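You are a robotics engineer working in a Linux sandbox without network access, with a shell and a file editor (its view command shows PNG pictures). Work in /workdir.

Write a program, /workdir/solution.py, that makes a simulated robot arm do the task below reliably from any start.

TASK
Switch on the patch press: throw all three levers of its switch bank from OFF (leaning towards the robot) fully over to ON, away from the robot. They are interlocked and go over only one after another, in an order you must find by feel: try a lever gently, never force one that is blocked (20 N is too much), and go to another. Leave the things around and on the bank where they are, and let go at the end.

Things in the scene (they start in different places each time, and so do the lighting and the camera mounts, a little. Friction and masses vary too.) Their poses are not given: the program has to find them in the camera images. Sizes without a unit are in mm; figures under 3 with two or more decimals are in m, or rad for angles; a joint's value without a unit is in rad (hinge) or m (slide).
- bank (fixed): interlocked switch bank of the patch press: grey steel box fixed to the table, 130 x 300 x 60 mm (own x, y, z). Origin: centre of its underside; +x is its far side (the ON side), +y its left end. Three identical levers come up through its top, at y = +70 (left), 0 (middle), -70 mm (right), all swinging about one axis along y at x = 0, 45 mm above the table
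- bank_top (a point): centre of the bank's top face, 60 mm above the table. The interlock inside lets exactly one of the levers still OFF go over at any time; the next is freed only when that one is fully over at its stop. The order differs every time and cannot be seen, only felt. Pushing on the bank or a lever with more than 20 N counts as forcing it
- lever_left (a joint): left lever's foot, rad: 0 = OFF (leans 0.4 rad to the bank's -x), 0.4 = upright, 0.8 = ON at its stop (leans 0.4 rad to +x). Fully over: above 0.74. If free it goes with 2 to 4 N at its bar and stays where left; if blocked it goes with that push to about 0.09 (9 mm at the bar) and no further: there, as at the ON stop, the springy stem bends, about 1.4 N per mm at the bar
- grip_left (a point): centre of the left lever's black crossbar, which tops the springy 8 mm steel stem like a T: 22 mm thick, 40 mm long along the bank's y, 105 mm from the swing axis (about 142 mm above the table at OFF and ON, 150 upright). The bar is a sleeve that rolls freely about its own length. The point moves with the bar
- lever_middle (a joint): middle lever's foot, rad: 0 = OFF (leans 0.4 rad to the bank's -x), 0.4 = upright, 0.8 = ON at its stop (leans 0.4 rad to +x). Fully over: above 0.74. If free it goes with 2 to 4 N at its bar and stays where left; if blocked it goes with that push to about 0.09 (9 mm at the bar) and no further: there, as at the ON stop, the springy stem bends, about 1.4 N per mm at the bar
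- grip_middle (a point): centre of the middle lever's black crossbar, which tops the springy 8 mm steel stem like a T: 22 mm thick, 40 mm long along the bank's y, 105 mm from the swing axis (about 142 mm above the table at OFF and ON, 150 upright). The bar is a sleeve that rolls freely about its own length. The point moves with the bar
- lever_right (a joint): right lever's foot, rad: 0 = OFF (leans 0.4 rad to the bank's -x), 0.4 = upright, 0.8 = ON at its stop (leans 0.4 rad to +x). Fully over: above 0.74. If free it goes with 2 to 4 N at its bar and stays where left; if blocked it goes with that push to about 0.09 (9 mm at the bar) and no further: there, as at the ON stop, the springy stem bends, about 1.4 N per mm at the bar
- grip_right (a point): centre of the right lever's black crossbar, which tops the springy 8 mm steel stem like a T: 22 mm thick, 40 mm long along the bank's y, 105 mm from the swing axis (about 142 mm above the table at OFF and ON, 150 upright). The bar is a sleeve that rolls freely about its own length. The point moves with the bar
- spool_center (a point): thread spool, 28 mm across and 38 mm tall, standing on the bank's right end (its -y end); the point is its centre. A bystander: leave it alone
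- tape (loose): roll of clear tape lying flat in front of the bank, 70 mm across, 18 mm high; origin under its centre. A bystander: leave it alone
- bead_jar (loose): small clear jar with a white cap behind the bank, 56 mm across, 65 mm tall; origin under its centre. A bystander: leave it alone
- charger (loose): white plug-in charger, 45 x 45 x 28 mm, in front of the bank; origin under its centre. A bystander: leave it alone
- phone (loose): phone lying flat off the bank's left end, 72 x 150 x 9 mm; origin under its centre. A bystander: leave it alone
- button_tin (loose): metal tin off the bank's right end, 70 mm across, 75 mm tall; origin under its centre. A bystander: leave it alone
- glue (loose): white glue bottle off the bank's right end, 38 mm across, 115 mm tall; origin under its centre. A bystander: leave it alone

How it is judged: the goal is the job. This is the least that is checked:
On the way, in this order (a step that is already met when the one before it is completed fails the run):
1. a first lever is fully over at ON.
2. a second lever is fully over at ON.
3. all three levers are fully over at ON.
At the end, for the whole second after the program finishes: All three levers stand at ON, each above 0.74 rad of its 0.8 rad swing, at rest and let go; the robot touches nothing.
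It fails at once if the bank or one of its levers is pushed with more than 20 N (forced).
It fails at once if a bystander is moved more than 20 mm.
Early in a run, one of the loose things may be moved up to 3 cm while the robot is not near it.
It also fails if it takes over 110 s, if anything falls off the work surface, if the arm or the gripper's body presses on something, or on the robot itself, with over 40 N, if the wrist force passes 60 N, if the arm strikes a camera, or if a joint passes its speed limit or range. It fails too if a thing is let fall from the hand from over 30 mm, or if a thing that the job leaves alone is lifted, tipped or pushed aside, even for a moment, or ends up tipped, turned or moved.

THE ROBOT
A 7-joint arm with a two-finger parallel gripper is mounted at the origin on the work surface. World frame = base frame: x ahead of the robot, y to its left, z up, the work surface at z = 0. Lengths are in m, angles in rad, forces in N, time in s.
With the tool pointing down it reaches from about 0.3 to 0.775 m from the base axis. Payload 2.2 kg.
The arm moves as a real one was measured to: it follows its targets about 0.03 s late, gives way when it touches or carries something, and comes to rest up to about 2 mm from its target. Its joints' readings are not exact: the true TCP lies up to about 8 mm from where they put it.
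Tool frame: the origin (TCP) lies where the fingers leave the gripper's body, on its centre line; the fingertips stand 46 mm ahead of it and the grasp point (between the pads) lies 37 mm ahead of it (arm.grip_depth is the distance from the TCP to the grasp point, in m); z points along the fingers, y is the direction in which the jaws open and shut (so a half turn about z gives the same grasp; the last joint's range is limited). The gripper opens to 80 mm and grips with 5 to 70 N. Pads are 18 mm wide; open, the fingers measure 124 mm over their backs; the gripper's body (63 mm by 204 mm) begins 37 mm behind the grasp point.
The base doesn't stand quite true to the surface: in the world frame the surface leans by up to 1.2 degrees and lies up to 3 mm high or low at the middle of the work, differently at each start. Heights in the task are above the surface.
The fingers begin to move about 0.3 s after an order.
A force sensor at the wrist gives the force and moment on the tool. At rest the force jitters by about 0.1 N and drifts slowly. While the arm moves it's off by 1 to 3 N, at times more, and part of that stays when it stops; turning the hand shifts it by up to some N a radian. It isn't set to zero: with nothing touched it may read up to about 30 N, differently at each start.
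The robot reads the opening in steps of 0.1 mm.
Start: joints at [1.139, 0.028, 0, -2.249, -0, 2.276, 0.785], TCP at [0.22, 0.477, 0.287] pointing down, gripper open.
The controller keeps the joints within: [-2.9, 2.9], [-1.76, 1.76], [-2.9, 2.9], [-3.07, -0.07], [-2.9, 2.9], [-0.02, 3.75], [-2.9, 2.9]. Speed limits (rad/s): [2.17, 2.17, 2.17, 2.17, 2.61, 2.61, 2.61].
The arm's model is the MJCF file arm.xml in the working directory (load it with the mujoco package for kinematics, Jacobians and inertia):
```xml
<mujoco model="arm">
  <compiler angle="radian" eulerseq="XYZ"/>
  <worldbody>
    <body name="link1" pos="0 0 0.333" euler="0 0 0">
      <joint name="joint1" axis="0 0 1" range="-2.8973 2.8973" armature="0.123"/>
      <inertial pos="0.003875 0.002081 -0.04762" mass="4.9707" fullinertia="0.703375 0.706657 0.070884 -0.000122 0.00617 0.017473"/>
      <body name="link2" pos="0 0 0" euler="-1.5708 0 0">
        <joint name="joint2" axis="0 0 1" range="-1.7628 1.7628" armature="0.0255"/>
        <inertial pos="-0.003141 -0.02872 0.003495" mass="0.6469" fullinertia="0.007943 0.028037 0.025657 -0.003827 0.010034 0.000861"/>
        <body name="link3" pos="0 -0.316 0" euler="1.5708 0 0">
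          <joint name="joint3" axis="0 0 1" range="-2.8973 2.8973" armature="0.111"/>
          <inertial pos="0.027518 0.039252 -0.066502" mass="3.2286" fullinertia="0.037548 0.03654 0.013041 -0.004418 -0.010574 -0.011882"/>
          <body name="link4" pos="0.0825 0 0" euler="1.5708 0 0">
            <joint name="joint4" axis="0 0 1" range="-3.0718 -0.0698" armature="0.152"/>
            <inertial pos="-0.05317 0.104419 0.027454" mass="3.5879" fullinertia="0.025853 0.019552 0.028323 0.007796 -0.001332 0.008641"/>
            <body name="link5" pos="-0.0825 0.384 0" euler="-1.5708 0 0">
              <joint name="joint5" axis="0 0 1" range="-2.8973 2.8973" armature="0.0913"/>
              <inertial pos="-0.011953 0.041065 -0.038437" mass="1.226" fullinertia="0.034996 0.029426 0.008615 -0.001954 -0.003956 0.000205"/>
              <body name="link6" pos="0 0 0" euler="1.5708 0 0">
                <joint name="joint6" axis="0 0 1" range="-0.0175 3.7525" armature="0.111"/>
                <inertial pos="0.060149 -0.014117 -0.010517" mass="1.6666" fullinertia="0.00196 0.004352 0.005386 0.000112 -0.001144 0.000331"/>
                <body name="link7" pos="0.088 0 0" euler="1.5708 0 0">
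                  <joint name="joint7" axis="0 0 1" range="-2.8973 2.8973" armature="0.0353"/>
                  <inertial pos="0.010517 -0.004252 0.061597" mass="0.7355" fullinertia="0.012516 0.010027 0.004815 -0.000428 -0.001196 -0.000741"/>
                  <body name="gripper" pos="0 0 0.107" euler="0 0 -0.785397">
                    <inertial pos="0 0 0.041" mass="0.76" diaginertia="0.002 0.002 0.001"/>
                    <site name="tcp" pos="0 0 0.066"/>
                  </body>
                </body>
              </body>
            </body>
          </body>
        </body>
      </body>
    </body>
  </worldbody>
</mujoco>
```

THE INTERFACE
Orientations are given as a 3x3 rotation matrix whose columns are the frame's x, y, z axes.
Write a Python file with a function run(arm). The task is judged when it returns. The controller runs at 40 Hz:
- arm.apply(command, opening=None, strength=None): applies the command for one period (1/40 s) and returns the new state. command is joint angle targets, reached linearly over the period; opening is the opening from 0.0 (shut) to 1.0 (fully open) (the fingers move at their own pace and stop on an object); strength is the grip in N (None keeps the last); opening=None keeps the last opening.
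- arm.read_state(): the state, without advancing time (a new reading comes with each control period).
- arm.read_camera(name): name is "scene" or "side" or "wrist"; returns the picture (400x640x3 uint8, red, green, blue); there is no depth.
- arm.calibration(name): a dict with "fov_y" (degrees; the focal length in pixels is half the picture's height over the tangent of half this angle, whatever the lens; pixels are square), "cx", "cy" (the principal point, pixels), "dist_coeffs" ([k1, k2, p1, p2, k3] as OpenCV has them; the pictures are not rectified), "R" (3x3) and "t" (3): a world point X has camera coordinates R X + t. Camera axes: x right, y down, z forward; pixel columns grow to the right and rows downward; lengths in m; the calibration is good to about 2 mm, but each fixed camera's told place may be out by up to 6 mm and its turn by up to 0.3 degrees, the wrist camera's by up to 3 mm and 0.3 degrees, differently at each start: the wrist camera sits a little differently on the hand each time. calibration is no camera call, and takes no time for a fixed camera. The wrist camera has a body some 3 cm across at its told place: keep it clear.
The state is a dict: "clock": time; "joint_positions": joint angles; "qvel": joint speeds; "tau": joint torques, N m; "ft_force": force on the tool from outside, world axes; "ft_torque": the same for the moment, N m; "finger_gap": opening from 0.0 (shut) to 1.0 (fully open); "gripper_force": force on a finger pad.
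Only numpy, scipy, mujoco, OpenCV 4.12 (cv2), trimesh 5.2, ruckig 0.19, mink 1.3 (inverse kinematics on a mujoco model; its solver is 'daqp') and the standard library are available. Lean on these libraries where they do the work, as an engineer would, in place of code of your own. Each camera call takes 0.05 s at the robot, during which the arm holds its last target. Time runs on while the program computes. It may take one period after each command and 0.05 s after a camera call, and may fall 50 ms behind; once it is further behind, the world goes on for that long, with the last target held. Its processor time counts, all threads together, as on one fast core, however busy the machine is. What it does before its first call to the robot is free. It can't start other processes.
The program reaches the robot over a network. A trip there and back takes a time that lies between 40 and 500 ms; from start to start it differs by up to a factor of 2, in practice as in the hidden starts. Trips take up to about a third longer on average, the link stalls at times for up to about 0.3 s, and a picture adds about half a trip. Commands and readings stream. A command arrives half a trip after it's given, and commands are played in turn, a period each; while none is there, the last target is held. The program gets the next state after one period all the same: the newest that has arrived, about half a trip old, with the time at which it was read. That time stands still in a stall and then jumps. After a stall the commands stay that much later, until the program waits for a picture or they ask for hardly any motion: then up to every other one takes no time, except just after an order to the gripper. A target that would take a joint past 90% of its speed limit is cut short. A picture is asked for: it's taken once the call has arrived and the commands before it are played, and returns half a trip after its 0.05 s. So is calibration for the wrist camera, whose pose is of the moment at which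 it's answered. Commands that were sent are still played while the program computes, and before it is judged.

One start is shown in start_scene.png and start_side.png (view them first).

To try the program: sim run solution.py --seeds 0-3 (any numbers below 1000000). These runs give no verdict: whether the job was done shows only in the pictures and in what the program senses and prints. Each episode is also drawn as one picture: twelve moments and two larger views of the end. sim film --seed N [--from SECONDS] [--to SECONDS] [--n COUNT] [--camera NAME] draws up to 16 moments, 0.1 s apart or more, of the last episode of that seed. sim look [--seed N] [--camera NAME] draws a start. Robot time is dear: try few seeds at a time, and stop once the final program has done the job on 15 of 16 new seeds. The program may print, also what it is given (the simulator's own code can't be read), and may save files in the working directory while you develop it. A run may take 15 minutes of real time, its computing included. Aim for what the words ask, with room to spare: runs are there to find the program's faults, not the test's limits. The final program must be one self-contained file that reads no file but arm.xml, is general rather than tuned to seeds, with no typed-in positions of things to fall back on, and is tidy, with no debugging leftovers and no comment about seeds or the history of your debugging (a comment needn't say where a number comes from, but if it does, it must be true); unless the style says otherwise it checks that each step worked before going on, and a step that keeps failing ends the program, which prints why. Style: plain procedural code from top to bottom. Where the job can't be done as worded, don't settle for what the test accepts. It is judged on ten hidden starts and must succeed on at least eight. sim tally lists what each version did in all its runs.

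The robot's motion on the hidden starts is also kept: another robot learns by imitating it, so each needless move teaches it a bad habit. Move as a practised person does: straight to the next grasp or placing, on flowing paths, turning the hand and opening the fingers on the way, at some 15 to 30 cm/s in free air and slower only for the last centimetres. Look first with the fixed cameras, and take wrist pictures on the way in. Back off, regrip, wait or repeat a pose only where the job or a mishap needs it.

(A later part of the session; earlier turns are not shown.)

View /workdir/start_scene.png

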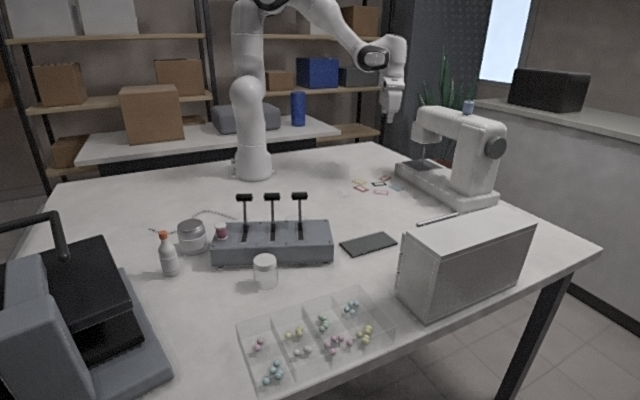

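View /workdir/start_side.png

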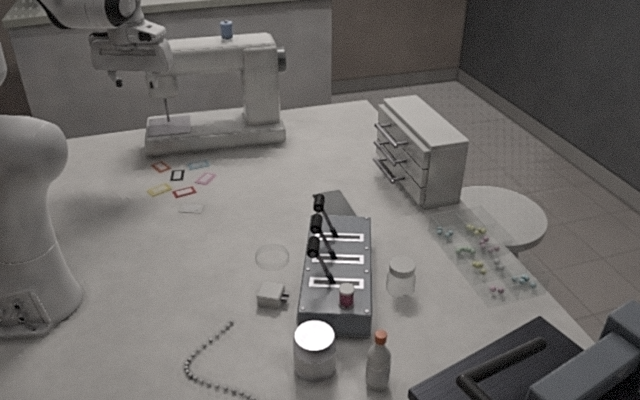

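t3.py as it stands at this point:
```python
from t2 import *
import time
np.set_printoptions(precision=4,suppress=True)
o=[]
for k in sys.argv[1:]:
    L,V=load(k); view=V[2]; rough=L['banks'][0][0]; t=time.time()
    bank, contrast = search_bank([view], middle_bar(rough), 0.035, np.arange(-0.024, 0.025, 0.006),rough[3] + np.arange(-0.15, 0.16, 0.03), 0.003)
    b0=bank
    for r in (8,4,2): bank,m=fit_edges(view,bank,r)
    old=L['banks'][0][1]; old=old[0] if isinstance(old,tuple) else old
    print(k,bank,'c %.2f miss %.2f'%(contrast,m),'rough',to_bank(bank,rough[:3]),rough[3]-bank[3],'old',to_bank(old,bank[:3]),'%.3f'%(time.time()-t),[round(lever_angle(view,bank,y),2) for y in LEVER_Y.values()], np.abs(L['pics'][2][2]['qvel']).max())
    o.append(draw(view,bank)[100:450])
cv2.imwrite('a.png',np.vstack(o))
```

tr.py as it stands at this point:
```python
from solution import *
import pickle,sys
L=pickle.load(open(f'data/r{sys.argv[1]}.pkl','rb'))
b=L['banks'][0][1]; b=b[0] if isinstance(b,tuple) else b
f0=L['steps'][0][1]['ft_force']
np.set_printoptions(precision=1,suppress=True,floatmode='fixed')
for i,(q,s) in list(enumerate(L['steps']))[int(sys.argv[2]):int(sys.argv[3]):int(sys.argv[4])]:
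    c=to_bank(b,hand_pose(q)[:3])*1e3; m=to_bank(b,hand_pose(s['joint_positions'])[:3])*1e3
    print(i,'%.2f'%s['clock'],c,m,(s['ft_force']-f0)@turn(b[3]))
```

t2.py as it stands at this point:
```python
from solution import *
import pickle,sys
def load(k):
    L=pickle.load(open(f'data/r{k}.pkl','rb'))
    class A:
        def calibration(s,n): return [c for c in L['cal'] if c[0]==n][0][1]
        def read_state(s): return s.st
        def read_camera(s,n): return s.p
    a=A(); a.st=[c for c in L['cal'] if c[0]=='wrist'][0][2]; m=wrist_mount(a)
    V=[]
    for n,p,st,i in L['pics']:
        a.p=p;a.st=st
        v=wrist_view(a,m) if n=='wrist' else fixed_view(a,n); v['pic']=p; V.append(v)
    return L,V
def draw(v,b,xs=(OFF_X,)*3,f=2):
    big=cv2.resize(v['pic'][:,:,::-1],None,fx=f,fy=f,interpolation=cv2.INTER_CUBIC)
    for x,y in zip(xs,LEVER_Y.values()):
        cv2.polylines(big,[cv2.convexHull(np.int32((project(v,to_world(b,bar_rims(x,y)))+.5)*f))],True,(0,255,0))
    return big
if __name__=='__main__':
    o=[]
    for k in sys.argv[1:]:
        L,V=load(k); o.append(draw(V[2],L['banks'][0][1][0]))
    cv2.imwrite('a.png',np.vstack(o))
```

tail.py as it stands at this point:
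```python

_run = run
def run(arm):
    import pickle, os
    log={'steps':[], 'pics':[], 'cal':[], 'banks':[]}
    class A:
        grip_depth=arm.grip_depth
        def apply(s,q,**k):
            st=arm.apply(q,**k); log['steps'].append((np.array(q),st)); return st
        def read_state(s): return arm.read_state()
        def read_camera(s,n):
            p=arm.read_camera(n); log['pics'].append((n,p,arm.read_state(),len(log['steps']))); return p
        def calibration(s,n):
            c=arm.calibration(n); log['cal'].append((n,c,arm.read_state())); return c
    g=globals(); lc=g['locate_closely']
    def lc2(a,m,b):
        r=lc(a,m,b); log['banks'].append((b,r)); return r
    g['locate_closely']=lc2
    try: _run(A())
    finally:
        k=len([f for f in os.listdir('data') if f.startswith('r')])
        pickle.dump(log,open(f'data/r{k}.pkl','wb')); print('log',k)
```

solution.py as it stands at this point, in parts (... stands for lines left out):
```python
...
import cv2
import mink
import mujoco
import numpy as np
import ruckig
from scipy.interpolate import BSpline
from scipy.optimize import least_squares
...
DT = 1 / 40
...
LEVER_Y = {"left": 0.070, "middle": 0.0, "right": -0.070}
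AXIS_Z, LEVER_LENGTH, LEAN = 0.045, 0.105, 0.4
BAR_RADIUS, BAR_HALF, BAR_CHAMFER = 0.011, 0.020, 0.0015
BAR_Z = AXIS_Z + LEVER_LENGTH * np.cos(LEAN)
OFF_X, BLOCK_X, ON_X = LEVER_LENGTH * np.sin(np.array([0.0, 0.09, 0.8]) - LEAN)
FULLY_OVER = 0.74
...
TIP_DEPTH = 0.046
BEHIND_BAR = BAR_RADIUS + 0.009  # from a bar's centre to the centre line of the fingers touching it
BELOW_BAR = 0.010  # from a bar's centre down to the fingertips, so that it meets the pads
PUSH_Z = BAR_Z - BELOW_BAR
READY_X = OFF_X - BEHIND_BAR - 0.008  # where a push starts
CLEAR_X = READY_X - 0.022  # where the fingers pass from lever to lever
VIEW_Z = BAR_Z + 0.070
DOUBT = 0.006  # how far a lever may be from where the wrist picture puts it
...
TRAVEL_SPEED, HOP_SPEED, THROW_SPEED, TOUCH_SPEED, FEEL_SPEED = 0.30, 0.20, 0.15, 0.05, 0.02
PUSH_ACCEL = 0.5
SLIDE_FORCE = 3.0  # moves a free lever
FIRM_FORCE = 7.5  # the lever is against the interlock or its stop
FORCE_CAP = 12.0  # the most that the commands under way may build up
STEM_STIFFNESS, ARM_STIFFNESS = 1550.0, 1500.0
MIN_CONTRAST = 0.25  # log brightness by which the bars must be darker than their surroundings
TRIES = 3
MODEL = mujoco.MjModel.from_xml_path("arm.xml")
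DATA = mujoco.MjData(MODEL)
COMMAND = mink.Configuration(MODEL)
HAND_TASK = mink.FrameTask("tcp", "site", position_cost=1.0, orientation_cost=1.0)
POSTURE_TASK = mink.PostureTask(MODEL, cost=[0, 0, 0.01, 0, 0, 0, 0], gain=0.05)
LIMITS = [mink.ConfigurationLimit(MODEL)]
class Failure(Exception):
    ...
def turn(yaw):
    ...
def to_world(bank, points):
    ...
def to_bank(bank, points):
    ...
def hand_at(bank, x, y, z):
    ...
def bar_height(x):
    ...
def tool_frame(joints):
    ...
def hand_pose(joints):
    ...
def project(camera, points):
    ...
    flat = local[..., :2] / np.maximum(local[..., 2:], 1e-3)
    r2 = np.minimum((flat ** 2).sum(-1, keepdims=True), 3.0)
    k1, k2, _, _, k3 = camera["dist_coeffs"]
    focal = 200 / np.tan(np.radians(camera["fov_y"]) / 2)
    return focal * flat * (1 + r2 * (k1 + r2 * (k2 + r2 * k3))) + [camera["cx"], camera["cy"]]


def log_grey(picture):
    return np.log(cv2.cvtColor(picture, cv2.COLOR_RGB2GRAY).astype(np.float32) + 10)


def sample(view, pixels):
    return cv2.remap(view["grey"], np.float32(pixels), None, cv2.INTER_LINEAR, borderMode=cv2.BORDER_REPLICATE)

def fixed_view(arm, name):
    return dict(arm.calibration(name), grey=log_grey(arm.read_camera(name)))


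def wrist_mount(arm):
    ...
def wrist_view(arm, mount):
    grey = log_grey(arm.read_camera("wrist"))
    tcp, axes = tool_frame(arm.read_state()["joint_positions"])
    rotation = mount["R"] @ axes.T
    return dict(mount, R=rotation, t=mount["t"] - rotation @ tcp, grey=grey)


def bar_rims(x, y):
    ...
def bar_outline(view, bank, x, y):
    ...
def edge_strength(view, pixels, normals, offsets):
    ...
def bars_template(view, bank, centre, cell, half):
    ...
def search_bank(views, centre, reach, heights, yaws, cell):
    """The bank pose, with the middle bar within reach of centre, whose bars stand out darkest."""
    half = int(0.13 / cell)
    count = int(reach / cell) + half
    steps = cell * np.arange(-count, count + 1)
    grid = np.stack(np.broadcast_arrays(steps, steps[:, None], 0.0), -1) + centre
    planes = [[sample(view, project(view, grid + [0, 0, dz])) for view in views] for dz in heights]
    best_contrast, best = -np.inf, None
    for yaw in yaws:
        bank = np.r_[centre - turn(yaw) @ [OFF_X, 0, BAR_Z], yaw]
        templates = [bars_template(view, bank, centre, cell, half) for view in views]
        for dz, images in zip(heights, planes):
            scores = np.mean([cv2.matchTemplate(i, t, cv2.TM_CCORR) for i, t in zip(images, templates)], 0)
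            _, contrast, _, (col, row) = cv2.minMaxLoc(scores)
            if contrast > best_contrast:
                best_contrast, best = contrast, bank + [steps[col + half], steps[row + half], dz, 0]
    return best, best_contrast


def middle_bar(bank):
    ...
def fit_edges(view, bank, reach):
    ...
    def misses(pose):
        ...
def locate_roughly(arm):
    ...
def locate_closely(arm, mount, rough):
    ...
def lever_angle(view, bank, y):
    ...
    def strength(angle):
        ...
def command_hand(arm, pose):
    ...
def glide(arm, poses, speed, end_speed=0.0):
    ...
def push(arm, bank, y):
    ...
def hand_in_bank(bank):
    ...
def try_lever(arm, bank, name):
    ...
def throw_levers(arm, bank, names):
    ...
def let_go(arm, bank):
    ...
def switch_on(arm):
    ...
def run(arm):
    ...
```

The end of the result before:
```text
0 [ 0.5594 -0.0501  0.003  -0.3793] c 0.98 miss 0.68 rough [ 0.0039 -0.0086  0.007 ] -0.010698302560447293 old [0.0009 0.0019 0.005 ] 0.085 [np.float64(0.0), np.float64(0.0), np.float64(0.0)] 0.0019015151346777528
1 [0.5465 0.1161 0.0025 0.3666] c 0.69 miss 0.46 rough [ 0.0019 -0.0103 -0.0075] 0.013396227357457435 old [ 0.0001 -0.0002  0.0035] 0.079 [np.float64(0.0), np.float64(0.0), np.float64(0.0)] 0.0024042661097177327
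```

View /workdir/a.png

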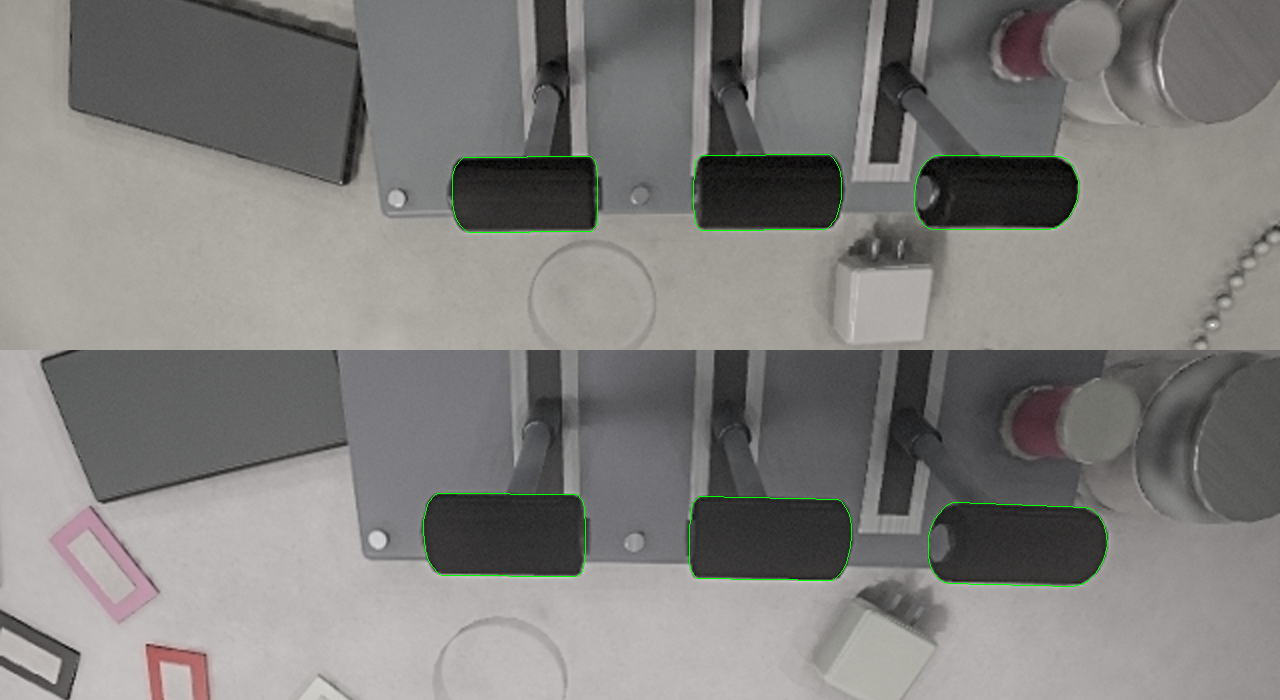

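```bash
cd /workdir; python - <<'E'
s=open('solution.py').read()
s=s.replace('''def log_grey(picture):
    return np.log(cv2.cvtColor(picture, cv2.COLOR_RGB2GRAY).astype(np.float32) + 10)''','''def take_grey(arm, name):
    return cv2.cvtColor(arm.read_camera(name), cv2.COLOR_RGB2GRAY).astype(np.float32)''')
s=s.replace('log_grey(arm.read_camera(name))','take_grey(arm, name)').replace('log_grey(arm.read_camera("wrist"))','take_grey(arm, "wrist")')
s=s.replace("[[sample(view, project(view, grid + [0, 0, dz])) for view","[[np.log(10 + sample(view, project(view, grid + [0, 0, dz]))) for view")
open('solution.py','w').write(s)
E
python t3.py 0 1; cat solution.py tail.py > dev.py; sim run dev.py --seeds 2-5
cat > an.py <<'E'
from solution import *
import pickle,sys
for k in sys.argv[1:]:
    L=pickle.load(open(f'data/r{k}.pkl','rb')); b=L['banks'][0][1]
    C=np.array([to_bank(b,hand_pose(q)[:3]) for q,s in L['steps']])*1e3
    M=np.array([to_bank(b,hand_pose(s['joint_positions'])[:3]) for q,s in L['steps']])*1e3
    F=-np.array([s['ft_force']@turn(b[3]) for q,s in L['steps']])[:,0]
    T=np.array([s['clock'] for q,s in L['steps']])
    st=[i for i in range(1,len(C)) if M[i-1,0]<-66<=M[i,0] and M[i,2]<150]
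    print('log',k,'T',T[-1])
    for i,j in zip(st,st[1:]+[len(C)]):
        f=F[i:j]-np.median(F[i-3:i+2]); m=M[i:j]; p=m[:,0].argmax()
        def at(th,lo=-99):
            w=np.where((f[:p+1]>th)&(m[:p+1,0]>lo))[0]; return m[w[0],0] if len(w) else np.nan
        on=m[p,0]>0; sl=f[:p][(m[:p,0]>-45)&(m[:p,0]<15)]
        print('  y %4.0f touch %+.1f  6.5N at %+.1f  maxx %+.1f peak %.1f dur %.2f'%(m[p,1],at(1.5)+60.9,at(6.5,10 if on else -99)-(20.9 if on else -52),m[p,0]-(20.9 if on else -52),f.max(),T[i+p]-T[i]), ('ON slide %.1f max %.1f'%(np.median(sl),sl.max())) if on else '')
E
python an.py 2 3 4 5
```

```text
0 [ 0.5595 -0.0502  0.0032 -0.3797] c 0.97 miss 0.53 rough [ 0.0038 -0.0086  0.0068] -0.010310991772632838 old [0.001  0.0019 0.0052] 0.083 [np.float64(0.0), np.float64(0.0), np.float64(0.0)] 0.0019015151346777528
1 [0.5466 0.1161 0.0026 0.3663] c 0.69 miss 0.26 rough [ 0.0018 -0.0103 -0.0076] 0.013705203368805097 old [ 0.0002 -0.0001  0.0036] 0.082 [np.float64(0.0), np.float64(0.0), np.float64(0.0)] 0.0024042661097177327
seed 2: ran (21.03 s, 0.22 s of it while the program computed)
  peaks (forces smoothed over 0.04 s; joint_speed as a share of its limit): {'wrist_N': 12.6, 'joint_speed': 0.35}
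  printed:
    left lever: thrown to its stop
    middle lever: blocked
    right lever: thrown to its stop
    middle lever: thrown to its stop
    angles seen: left 0.82, middle 0.82, right 0.82
    All three levers are ON.
    log 3
seed 3: ran (22.27 s, 0.21 s of it while the program computed)
  peaks (forces smoothed over 0.04 s; joint_speed as a share of its limit): {'wrist_N': 12.29, 'joint_speed': 0.37}
  printed:
    left lever: blocked
    middle lever: thrown to its stop
    right lever: blocked
    left lever: thrown to its stop
    right lever: thrown to its stop
    angles seen: left 0.80, middle 0.80, right 0.80
    All three levers are ON.
    log 5
seed 4: ran (18.32 s, 0.2 s of it while the program computed)
  peaks (forces smoothed over 0.04 s; joint_speed as a share of its limit): {'wrist_N': 13.69, 'joint_speed': 0.38}
  printed:
    left lever: thrown to its stop
    middle lever: thrown to its stop
    right lever: thrown to its stop
    angles seen: left 0.82, middle 0.82, right 0.81
    All three levers are ON.
    log 2
seed 5: ran (22.4 s, 0.21 s of it while the program computed)
  peaks (forces smoothed over 0.04 s; joint_speed as a share of its limit): {'wrist_N': 12.16, 'joint_speed': 0.37}
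  printed:
    left lever: blocked
    middle lever: blocked
    right lever: thrown to its stop
    middle lever: blocked
    left lever: thrown to its stop
    middle lever: thrown to its stop
    angles seen: left 0.81, middle 0.81, right 0.81
    All three levers are ON.
    log 4
seed 2 drawn, picture: /workdir/pics/film_8_2.png
seed 3 drawn, picture: /workdir/pics/film_8_3.png
seed 4 drawn, picture: /workdir/pics/film_8_4.png
seed 5 drawn, picture: /workdir/pics/film_8_5.png
4 run
log 2 T 16.4083
  y   70 touch +2.2  6.5N at +5.6  maxx +9.2 peak 13.2 dur 2.83 ON slide 3.0 max 4.9
  y    1 touch +3.5  6.5N at +5.4  maxx +9.1 peak 13.2 dur 2.66 ON slide 3.8 max 5.6
  y  -69 touch +1.9  6.5N at +5.7  maxx +9.3 peak 13.4 dur 2.64 ON slide 3.5 max 5.5
log 3 T 18.9667
  y   71 touch +2.4  6.5N at +7.1  maxx +10.9 peak 13.6 dur 2.87 ON slide 4.6 max 6.9
  y    0 touch +5.8  6.5N at +8.6  maxx +12.7 peak 11.5 dur 1.24 
  y  -69 touch +5.4  6.5N at +8.9  maxx +12.4 peak 12.6 dur 2.81 ON slide 3.8 max 5.8
  y    1 touch +13.8  6.5N at +8.5  maxx +11.9 peak 12.4 dur 2.89 ON slide 2.9 max 4.7
log 4 T 20.675
  y   70 touch +0.4  6.5N at +3.4  maxx +6.7 peak 10.4 dur 0.92 
  y    1 touch +0.5  6.5N at +4.0  maxx +7.8 peak 11.1 dur 0.99 
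  y  -69 touch +3.2  6.5N at +4.4  maxx +7.6 peak 11.8 dur 2.62 ON slide 3.8 max 5.7
  y    0 touch +9.2  6.5N at +3.4  maxx +7.8 peak 11.5 dur 1.01 
  y   71 touch +8.5  6.5N at +2.3  maxx +5.6 peak 12.8 dur 2.42 ON slide 3.8 max 6.4
  y    1 touch +9.8  6.5N at +4.3  maxx +7.1 peak 11.9 dur 2.42 ON slide 3.1 max 5.2
log 5 T 20.3333
  y   70 touch +2.0  6.5N at +5.2  maxx +9.0 peak 11.0 dur 1.08 
  y   -0 touch +2.2  6.5N at +5.3  maxx +8.7 peak 11.5 dur 2.60 ON slide 3.7 max 6.0
  y  -70 touch +1.9  6.5N at +5.8  maxx +9.2 peak 11.1 dur 1.13 
  y   70 touch +10.4  6.5N at +4.6  maxx +8.1 peak 11.5 dur 2.70 ON slide 4.0 max 7.2
  y  -70 touch +10.8  6.5N at +5.7  maxx +9.3 peak 12.7 dur 2.72 ON slide 3.5 max 5.4
```

View /workdir/pics/film_8_2.png

```bash
cd /workdir; python tr.py 3 80 420 3; python t3.py 2 3 4 5; python - <<'E'
from t2 import *
o=[]
for k in (2,3,4,5):
    L,V=load(k); o.append(draw(V[3],L['banks'][0][1],(ON_X,)*3,1))
cv2.imwrite('b.png',np.vstack([np.hstack(o[:2]),np.hstack(o[2:])]))
o=[]
for k in (0,1,2,3,4,5):
    L,V=load(k); o.append(cv2.resize(V[2]['pic'][270:370,190:320,::-1],None,fx=4,fy=4,interpolation=cv2.INTER_CUBIC))
cv2.imwrite('a.png',np.vstack([np.hstack(o[:3]),np.hstack(o[3:])]))
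E
```

View /workdir/b.png

View /workdir/a.png

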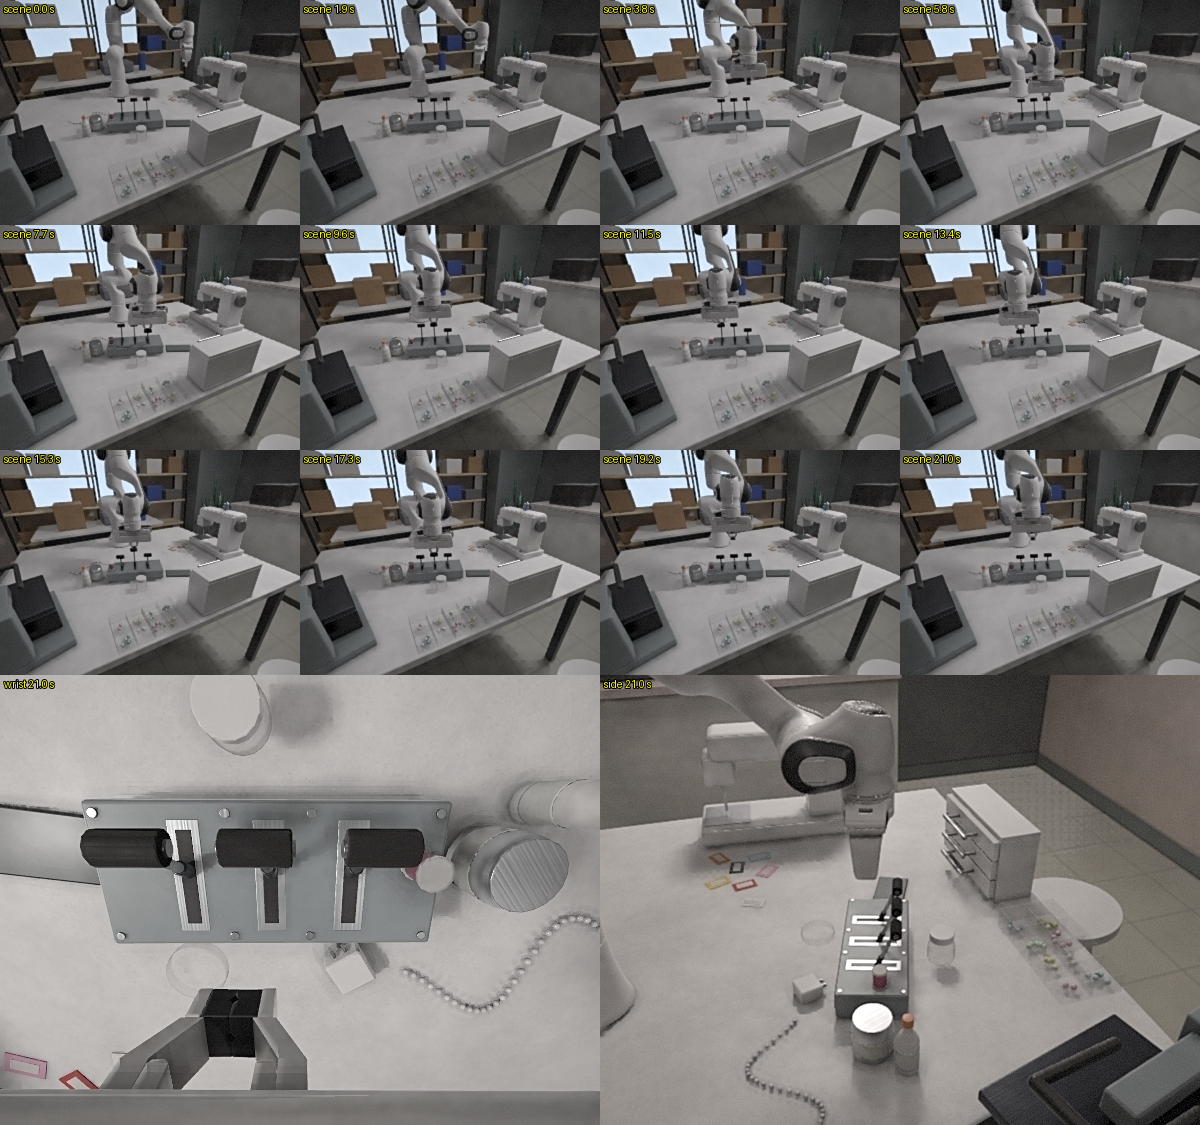

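```text
80 3.01 [-93.2  90.2 208.4] [-131.9  121.2  212.2] [-0.6 -1.0  0.1]
83 3.10 [-92.1  89.2 208.3] [-114.0  105.4  210.4] [ 0.4 -0.7 -0.6]
86 3.69 [-92.0  89.1 208.3] [-92.6  88.9 208.1] [-0.4 -0.5  0.1]
89 3.77 [-92.0  88.9 207.5] [-92.6  88.9 208.1] [-0.6 -0.6  0.1]
92 3.84 [-91.9  88.0 204.0] [-92.6  88.9 208.1] [-0.5 -0.5  0.3]
95 3.92 [-91.7  86.1 196.4] [-92.6  88.9 208.1] [-0.6 -0.7  0.1]
98 4.00 [-91.0  83.2 184.7] [-92.6  88.9 208.1] [-0.5 -0.4  0.4]
101 4.05 [-89.7  79.8 170.8] [-92.7  88.8 207.7] [ 0.1 -0.5  0.8]
104 4.09 [-87.2  76.2 156.6] [-92.8  88.4 206.5] [ 0.0 -0.5  1.3]
107 4.16 [-83.2  73.1 144.1] [-92.9  87.1 201.3] [-1.9 -0.2  2.2]
110 4.28 [-77.9  71.0 135.8] [-92.3  81.7 180.0] [-0.4  0.5  0.9]
113 4.36 [-72.9  70.2 132.4] [-90.5  77.7 164.0] [-1.7 -1.3 -1.1]
116 4.44 [-68.9  70.0 131.7] [-87.1  74.1 148.8] [-0.7 -0.5 -0.5]
119 4.53 [-65.1  70.0 131.7] [-82.4  70.9 136.6] [-2.1 -1.0 -0.5]
122 4.60 [-61.4  70.0 131.7] [-76.5  69.2 130.3] [-0.4 -0.9 -1.1]
125 4.67 [-57.6  70.0 133.0] [-70.4  69.2 129.3] [ 0.1 -0.7 -0.1]
128 4.73 [-53.9  70.0 134.4] [-67.0  69.8 130.7] [ 0.6 -0.4  0.7]
131 4.73 [-50.8  70.0 135.4] [-67.0  69.8 130.7] [ 0.6 -0.4  0.7]
134 4.86 [-49.1  70.0 135.9] [-62.5  70.2 132.9] [-0.3 -0.2 -0.2]
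137 4.93 [-47.6  70.0 136.3] [-59.3  70.0 132.9] [ 0.1 -0.6  0.1]
140 5.05 [-46.1  70.0 136.7] [-58.5  69.7 132.3] [-1.4 -0.5 -0.6]
143 5.12 [-44.6  70.0 137.1] [-56.7  70.1 133.6] [-2.4 -1.4 -0.3]
146 5.20 [-43.1  70.0 137.4] [-54.3  69.8 134.9] [-4.3  0.0 -0.6]
149 5.28 [-41.6  70.0 137.8] [-52.0  70.0 135.7] [-3.8 -0.7  0.6]
152 5.34 [-40.1  70.0 138.1] [-50.5  70.0 135.9] [-4.0 -0.6  0.2]
155 5.41 [-38.6  70.0 138.3] [-49.4  69.9 136.0] [-4.5 -0.1  0.2]
158 5.49 [-37.1  70.0 138.6] [-48.0  70.0 136.3] [-4.4 -0.5  0.0]
161 5.57 [-35.6  70.0 138.8] [-46.5  70.0 136.8] [-4.4 -0.3  0.1]
164 5.62 [-34.1  70.0 139.1] [-45.2  70.0 137.1] [-4.1 -0.5  0.3]
167 5.67 [-32.6  70.0 139.2] [-44.1  70.0 137.4] [-3.8 -0.6  0.1]
170 5.76 [-31.1  70.0 139.4] [-42.4  70.0 137.7] [-3.6 -0.6  0.4]
173 5.88 [-27.7  70.0 139.7] [-40.1  70.0 138.0] [-3.7 -0.8  0.3]
176 5.94 [-21.5  70.0 140.0] [-38.8  70.0 138.3] [-4.2 -0.6  0.2]
179 6.03 [-12.5  70.0 139.7] [-37.1  70.0 138.5] [-3.9 -0.3  0.4]
182 6.10 [ -2.9  70.0 138.6] [-35.6  70.0 138.7] [-4.0 -0.3  0.1]
185 6.16 [  5.3  70.0 136.9] [-34.4  70.0 138.9] [-3.8 -0.2  0.2]
188 6.24 [ 12.0  70.0 135.0] [-32.2  70.0 139.1] [-4.8 -0.8  0.1]
191 6.30 [ 17.2  70.0 133.2] [-29.2  70.1 139.5] [-4.8 -0.5 -0.0]
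194 6.38 [ 21.0  70.0 131.7] [-22.3  70.0 140.0] [-6.1  0.2  0.2]
197 6.46 [ 23.2  70.0 131.7] [-11.1  70.0 139.6] [-4.8  0.7  1.2]
200 6.54 [ 24.7  70.0 131.7] [  0.5  70.1 137.5] [-2.3  0.6  0.6]
203 6.62 [ 26.2  70.0 131.7] [  8.4  70.2 134.7] [-3.1 -0.5 -0.1]
206 6.70 [ 27.7  70.0 131.7] [ 14.5  70.3 132.2] [-3.0  0.7 -0.4]
209 6.76 [ 29.2  70.0 131.7] [ 17.5  70.3 131.1] [-2.7  0.6  0.1]
212 6.82 [ 30.7  70.0 131.7] [ 19.8  70.3 130.5] [-2.6  0.8 -0.1]
215 6.88 [ 32.2  70.0 131.7] [ 21.4  70.4 130.4] [-3.1  0.1  0.2]
218 6.98 [ 33.7  70.0 131.7] [ 23.1  70.4 131.1] [-3.6  0.1  0.0]
221 7.05 [ 35.2  70.0 131.7] [ 24.1  70.4 131.3] [-3.9  0.1 -0.0]
224 7.12 [ 36.7  70.0 131.7] [ 25.5  70.4 131.2] [-3.5  0.3 -0.0]
227 7.22 [ 38.2  70.0 131.7] [ 27.3  70.4 130.9] [-4.9  0.4  0.0]
230 7.29 [ 39.4  70.0 131.7] [ 28.0  70.4 130.6] [-6.3 -0.2  0.3]
233 7.36 [ 39.3  70.0 131.7] [ 28.6  70.4 130.5] [-7.5  0.2 -0.2]
236 7.45 [ 37.9  70.0 131.7] [ 29.5  70.4 130.2] [-8.7 -0.1 -0.3]
239 7.52 [ 33.2  70.0 131.7] [ 30.2  70.4 129.9] [-9.8  0.1 -0.4]
242 7.60 [ 24.1  70.0 131.7] [ 31.0  70.5 129.7] [-11.4  -0.1   0.1]
245 7.67 [ 11.4  70.0 131.7] [ 31.6  70.5 129.5] [-12.2  -0.3  -0.1]
248 7.75 [ -3.0  69.9 131.7] [ 31.8  70.5 129.4] [-13.0  -0.5   0.1]
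251 7.83 [-17.8  69.7 131.7] [ 31.5  70.6 129.3] [-11.2  -0.9   1.4]
254 7.90 [-32.5  69.2 131.7] [ 29.1  70.5 129.7] [-6.8 -0.8  0.9]
257 7.97 [-47.2  68.1 131.7] [ 24.4  70.3 130.4] [ 0.5 -0.6  0.2]
260 8.01 [-61.7  65.6 131.7] [ 19.9  70.1 130.9] [ 1.2 -0.4  1.3]
263 8.08 [-74.8  59.2 131.7] [  6.2  69.5 130.9] [-0.0 -0.5  0.7]
266 8.18 [-83.1  47.1 131.7] [-16.1  70.1 130.9] [-0.5 -1.1  0.7]
269 8.24 [-86.8  32.9 131.7] [-28.1  70.4 131.3] [-0.9  0.3 -0.1]
272 8.34 [-86.7  18.6 131.7] [-47.3  68.9 131.4] [-0.6  0.0  0.5]
275 8.43 [-82.5   7.2 131.7] [-63.0  65.7 131.0] [ 0.5 -0.3 -0.0]
278 8.50 [-76.3   1.6 131.7] [-76.4  59.9 130.9] [-0.7  0.3 -0.4]
281 8.57 [-71.4   0.2 131.7] [-85.2  50.4 131.2] [-1.7  1.3 -0.7]
284 8.61 [-67.6   0.0 131.7] [-88.1  42.0 131.5] [-1.8  0.7 -1.2]
287 8.68 [-63.9   0.0 131.7] [-88.9  26.4 132.0] [-1.4  0.1  0.5]
290 8.78 [-60.1   0.0 132.0] [-84.3   5.7 132.1] [-0.7 -2.8 -0.3]
293 8.85 [-56.4   0.0 133.5] [-78.7  -2.2 132.5] [-1.1 -2.8  0.4]
296 8.95 [-52.7   0.0 134.8] [-71.0  -1.9 132.3] [-0.5 -0.9 -0.1]
299 8.97 [-50.1   0.0 135.6] [-69.6  -1.1 132.0] [ 0.1 -0.5  0.1]
302 9.10 [-48.6  -0.0 136.0] [-64.1   0.7 131.3] [-0.7 -0.5 -0.1]
305 9.18 [-47.1   0.0 136.5] [-60.6   0.5 132.0] [-0.5 -0.4 -0.7]
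308 9.24 [-45.6  -0.0 136.8] [-57.2   0.3 133.3] [-0.8 -0.1 -0.3]
311 9.29 [-44.1   0.0 137.2] [-55.1   0.1 134.3] [-2.9 -0.1  0.2]
314 9.34 [-42.6  -0.0 137.5] [-54.1   0.2 134.9] [-4.0 -0.1  0.5]
317 9.47 [-41.1   0.0 137.9] [-51.0   0.3 135.8] [-3.6 -0.4  0.3]
320 9.55 [-39.6  -0.0 138.2] [-49.7   0.3 136.0] [-3.9 -0.5  0.1]
323 9.62 [-38.1   0.0 138.4] [-48.5   0.3 136.3] [-4.1 -0.8  0.1]
326 9.62 [-36.6  -0.0 138.7] [-48.5   0.3 136.3] [-4.1 -0.8  0.1]
329 9.77 [-35.1   0.0 138.9] [-45.4   0.3 137.1] [-4.4 -0.5  0.3]
332 9.80 [-33.6  -0.0 139.1] [-45.0   0.3 137.1] [-5.0 -0.6  0.4]
335 9.86 [-32.2  -0.0 139.3] [-44.5   0.3 137.1] [-5.9 -0.5  0.1]
338 9.98 [-31.9  -0.0 139.3] [-43.0   0.3 137.3] [-7.9 -0.5  0.5]
341 10.07 [-32.1  -0.0 139.3] [-42.0   0.3 137.4] [-8.9 -0.7  0.7]
344 10.14 [-33.6  -0.0 139.3] [-41.2   0.3 137.4] [-9.9 -0.4  0.2]
347 10.22 [-38.5  -0.3 139.3] [-40.3   0.3 137.4] [-11.0  -0.5   0.6]
350 10.28 [-47.6  -1.9 139.1] [-39.6   0.3 137.4] [-11.4  -0.5   0.2]
353 10.34 [-59.6  -6.7 138.6] [-39.3   0.3 137.3] [-11.9  -0.5   0.6]
356 10.45 [-70.9 -16.0 137.6] [-39.5   0.3 137.1] [-11.5  -0.3   0.7]
359 10.52 [-78.6 -28.7 136.2] [-41.1   0.2 136.5] [-8.2  0.6 -0.1]
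362 10.58 [-82.2 -42.9 134.7] [-45.1  -0.2 136.4] [-2.7  1.8 -1.1]
365 10.67 [-81.5 -56.2 133.2] [-53.2  -2.7 137.6] [ 1.5  1.2 -0.4]
368 10.75 [-77.5 -65.3 132.2] [-67.8 -11.1 137.5] [-0.6  1.8  0.0]
371 10.82 [-72.8 -69.2 131.8] [-79.2 -23.9 136.7] [-2.2  0.0  0.3]
374 10.83 [-68.9 -70.0 131.7] [-80.0 -25.6 136.5] [-2.2 -0.6  0.6]
377 10.96 [-65.1 -70.0 131.7] [-84.3 -52.2 134.1] [-1.3 -1.3  0.5]
380 11.05 [-61.4 -70.0 131.7] [-80.3 -67.2 132.9] [-1.3 -1.9  0.8]
383 11.08 [-57.6 -70.0 133.0] [-78.2 -70.3 132.6] [-1.2 -2.6  0.4]
386 11.16 [-53.9 -70.0 134.4] [-72.6 -72.5 132.1] [-0.4 -1.3  0.3]
389 11.24 [-50.8 -70.0 135.4] [-67.6 -70.7 131.6] [-0.3 -0.6  0.2]
392 11.34 [-49.1 -70.0 135.9] [-63.3 -69.8 131.5] [-0.9 -0.6 -0.4]
395 11.42 [-47.6 -70.0 136.3] [-59.7 -69.4 132.3] [-0.3 -0.1  0.1]
398 11.47 [-46.1 -70.0 136.7] [-56.7 -69.3 133.5] [-0.8 -0.6  0.2]
401 11.54 [-44.6 -70.0 137.1] [-54.3 -69.4 134.7] [-3.4 -0.4  0.5]
404 11.64 [-43.1 -70.0 137.4] [-52.3 -69.3 135.4] [-4.3 -0.3  0.2]
407 11.72 [-41.6 -70.0 137.8] [-50.8 -69.3 135.8] [-4.2 -0.2  0.7]
410 11.80 [-40.1 -70.0 138.1] [-49.5 -69.3 136.0] [-4.7 -0.4  0.6]
413 11.87 [-38.6 -70.0 138.3] [-48.2 -69.3 136.4] [-4.0 -0.5  0.4]
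416 11.93 [-37.1 -70.0 138.6] [-46.7 -69.3 136.8] [-4.1 -0.3  0.8]
419 12.01 [-35.6 -70.0 138.8] [-45.1 -69.3 137.1] [-4.2 -0.5  0.7]
2 [ 0.596   0.0102  0.002  -0.3294] c 0.73 miss 0.37 rough [-0.0007 -0.009   0.003 ] -0.02064935949019442 old [0. 0. 0.] 0.086 [np.float64(0.0), np.float64(0.0), np.float64(0.0)] 0.0016276082109287447
3 [ 0.5165 -0.0444 -0.0016 -0.3236] c 0.81 miss 0.28 rough [ 0.0055 -0.0045 -0.0034] -0.036434964828494454 old [0. 0. 0.] 0.078 [np.float64(0.0), np.float64(0.0), np.float64(0.0)] 0.0015806901398191478
4 [ 0.5797  0.0759 -0.001  -0.1693] c 1.10 miss 0.31 rough [-0.0003 -0.0057  0.001 ] 0.029265413766142778 old [0. 0. 0.] 0.087 [np.float64(0.0), np.float64(0.0), np.float64(0.0)] 0.007704162461553796
5 [ 0.4981 -0.0595 -0.0037  0.0704] c 0.64 miss 0.74 rough [ 0.0003 -0.0057 -0.0063] -0.0003957045461704528 old [0. 0. 0.] 0.083 [np.float64(0.0), np.float64(0.0), np.float64(0.0)] 0.0011773692969825125
```

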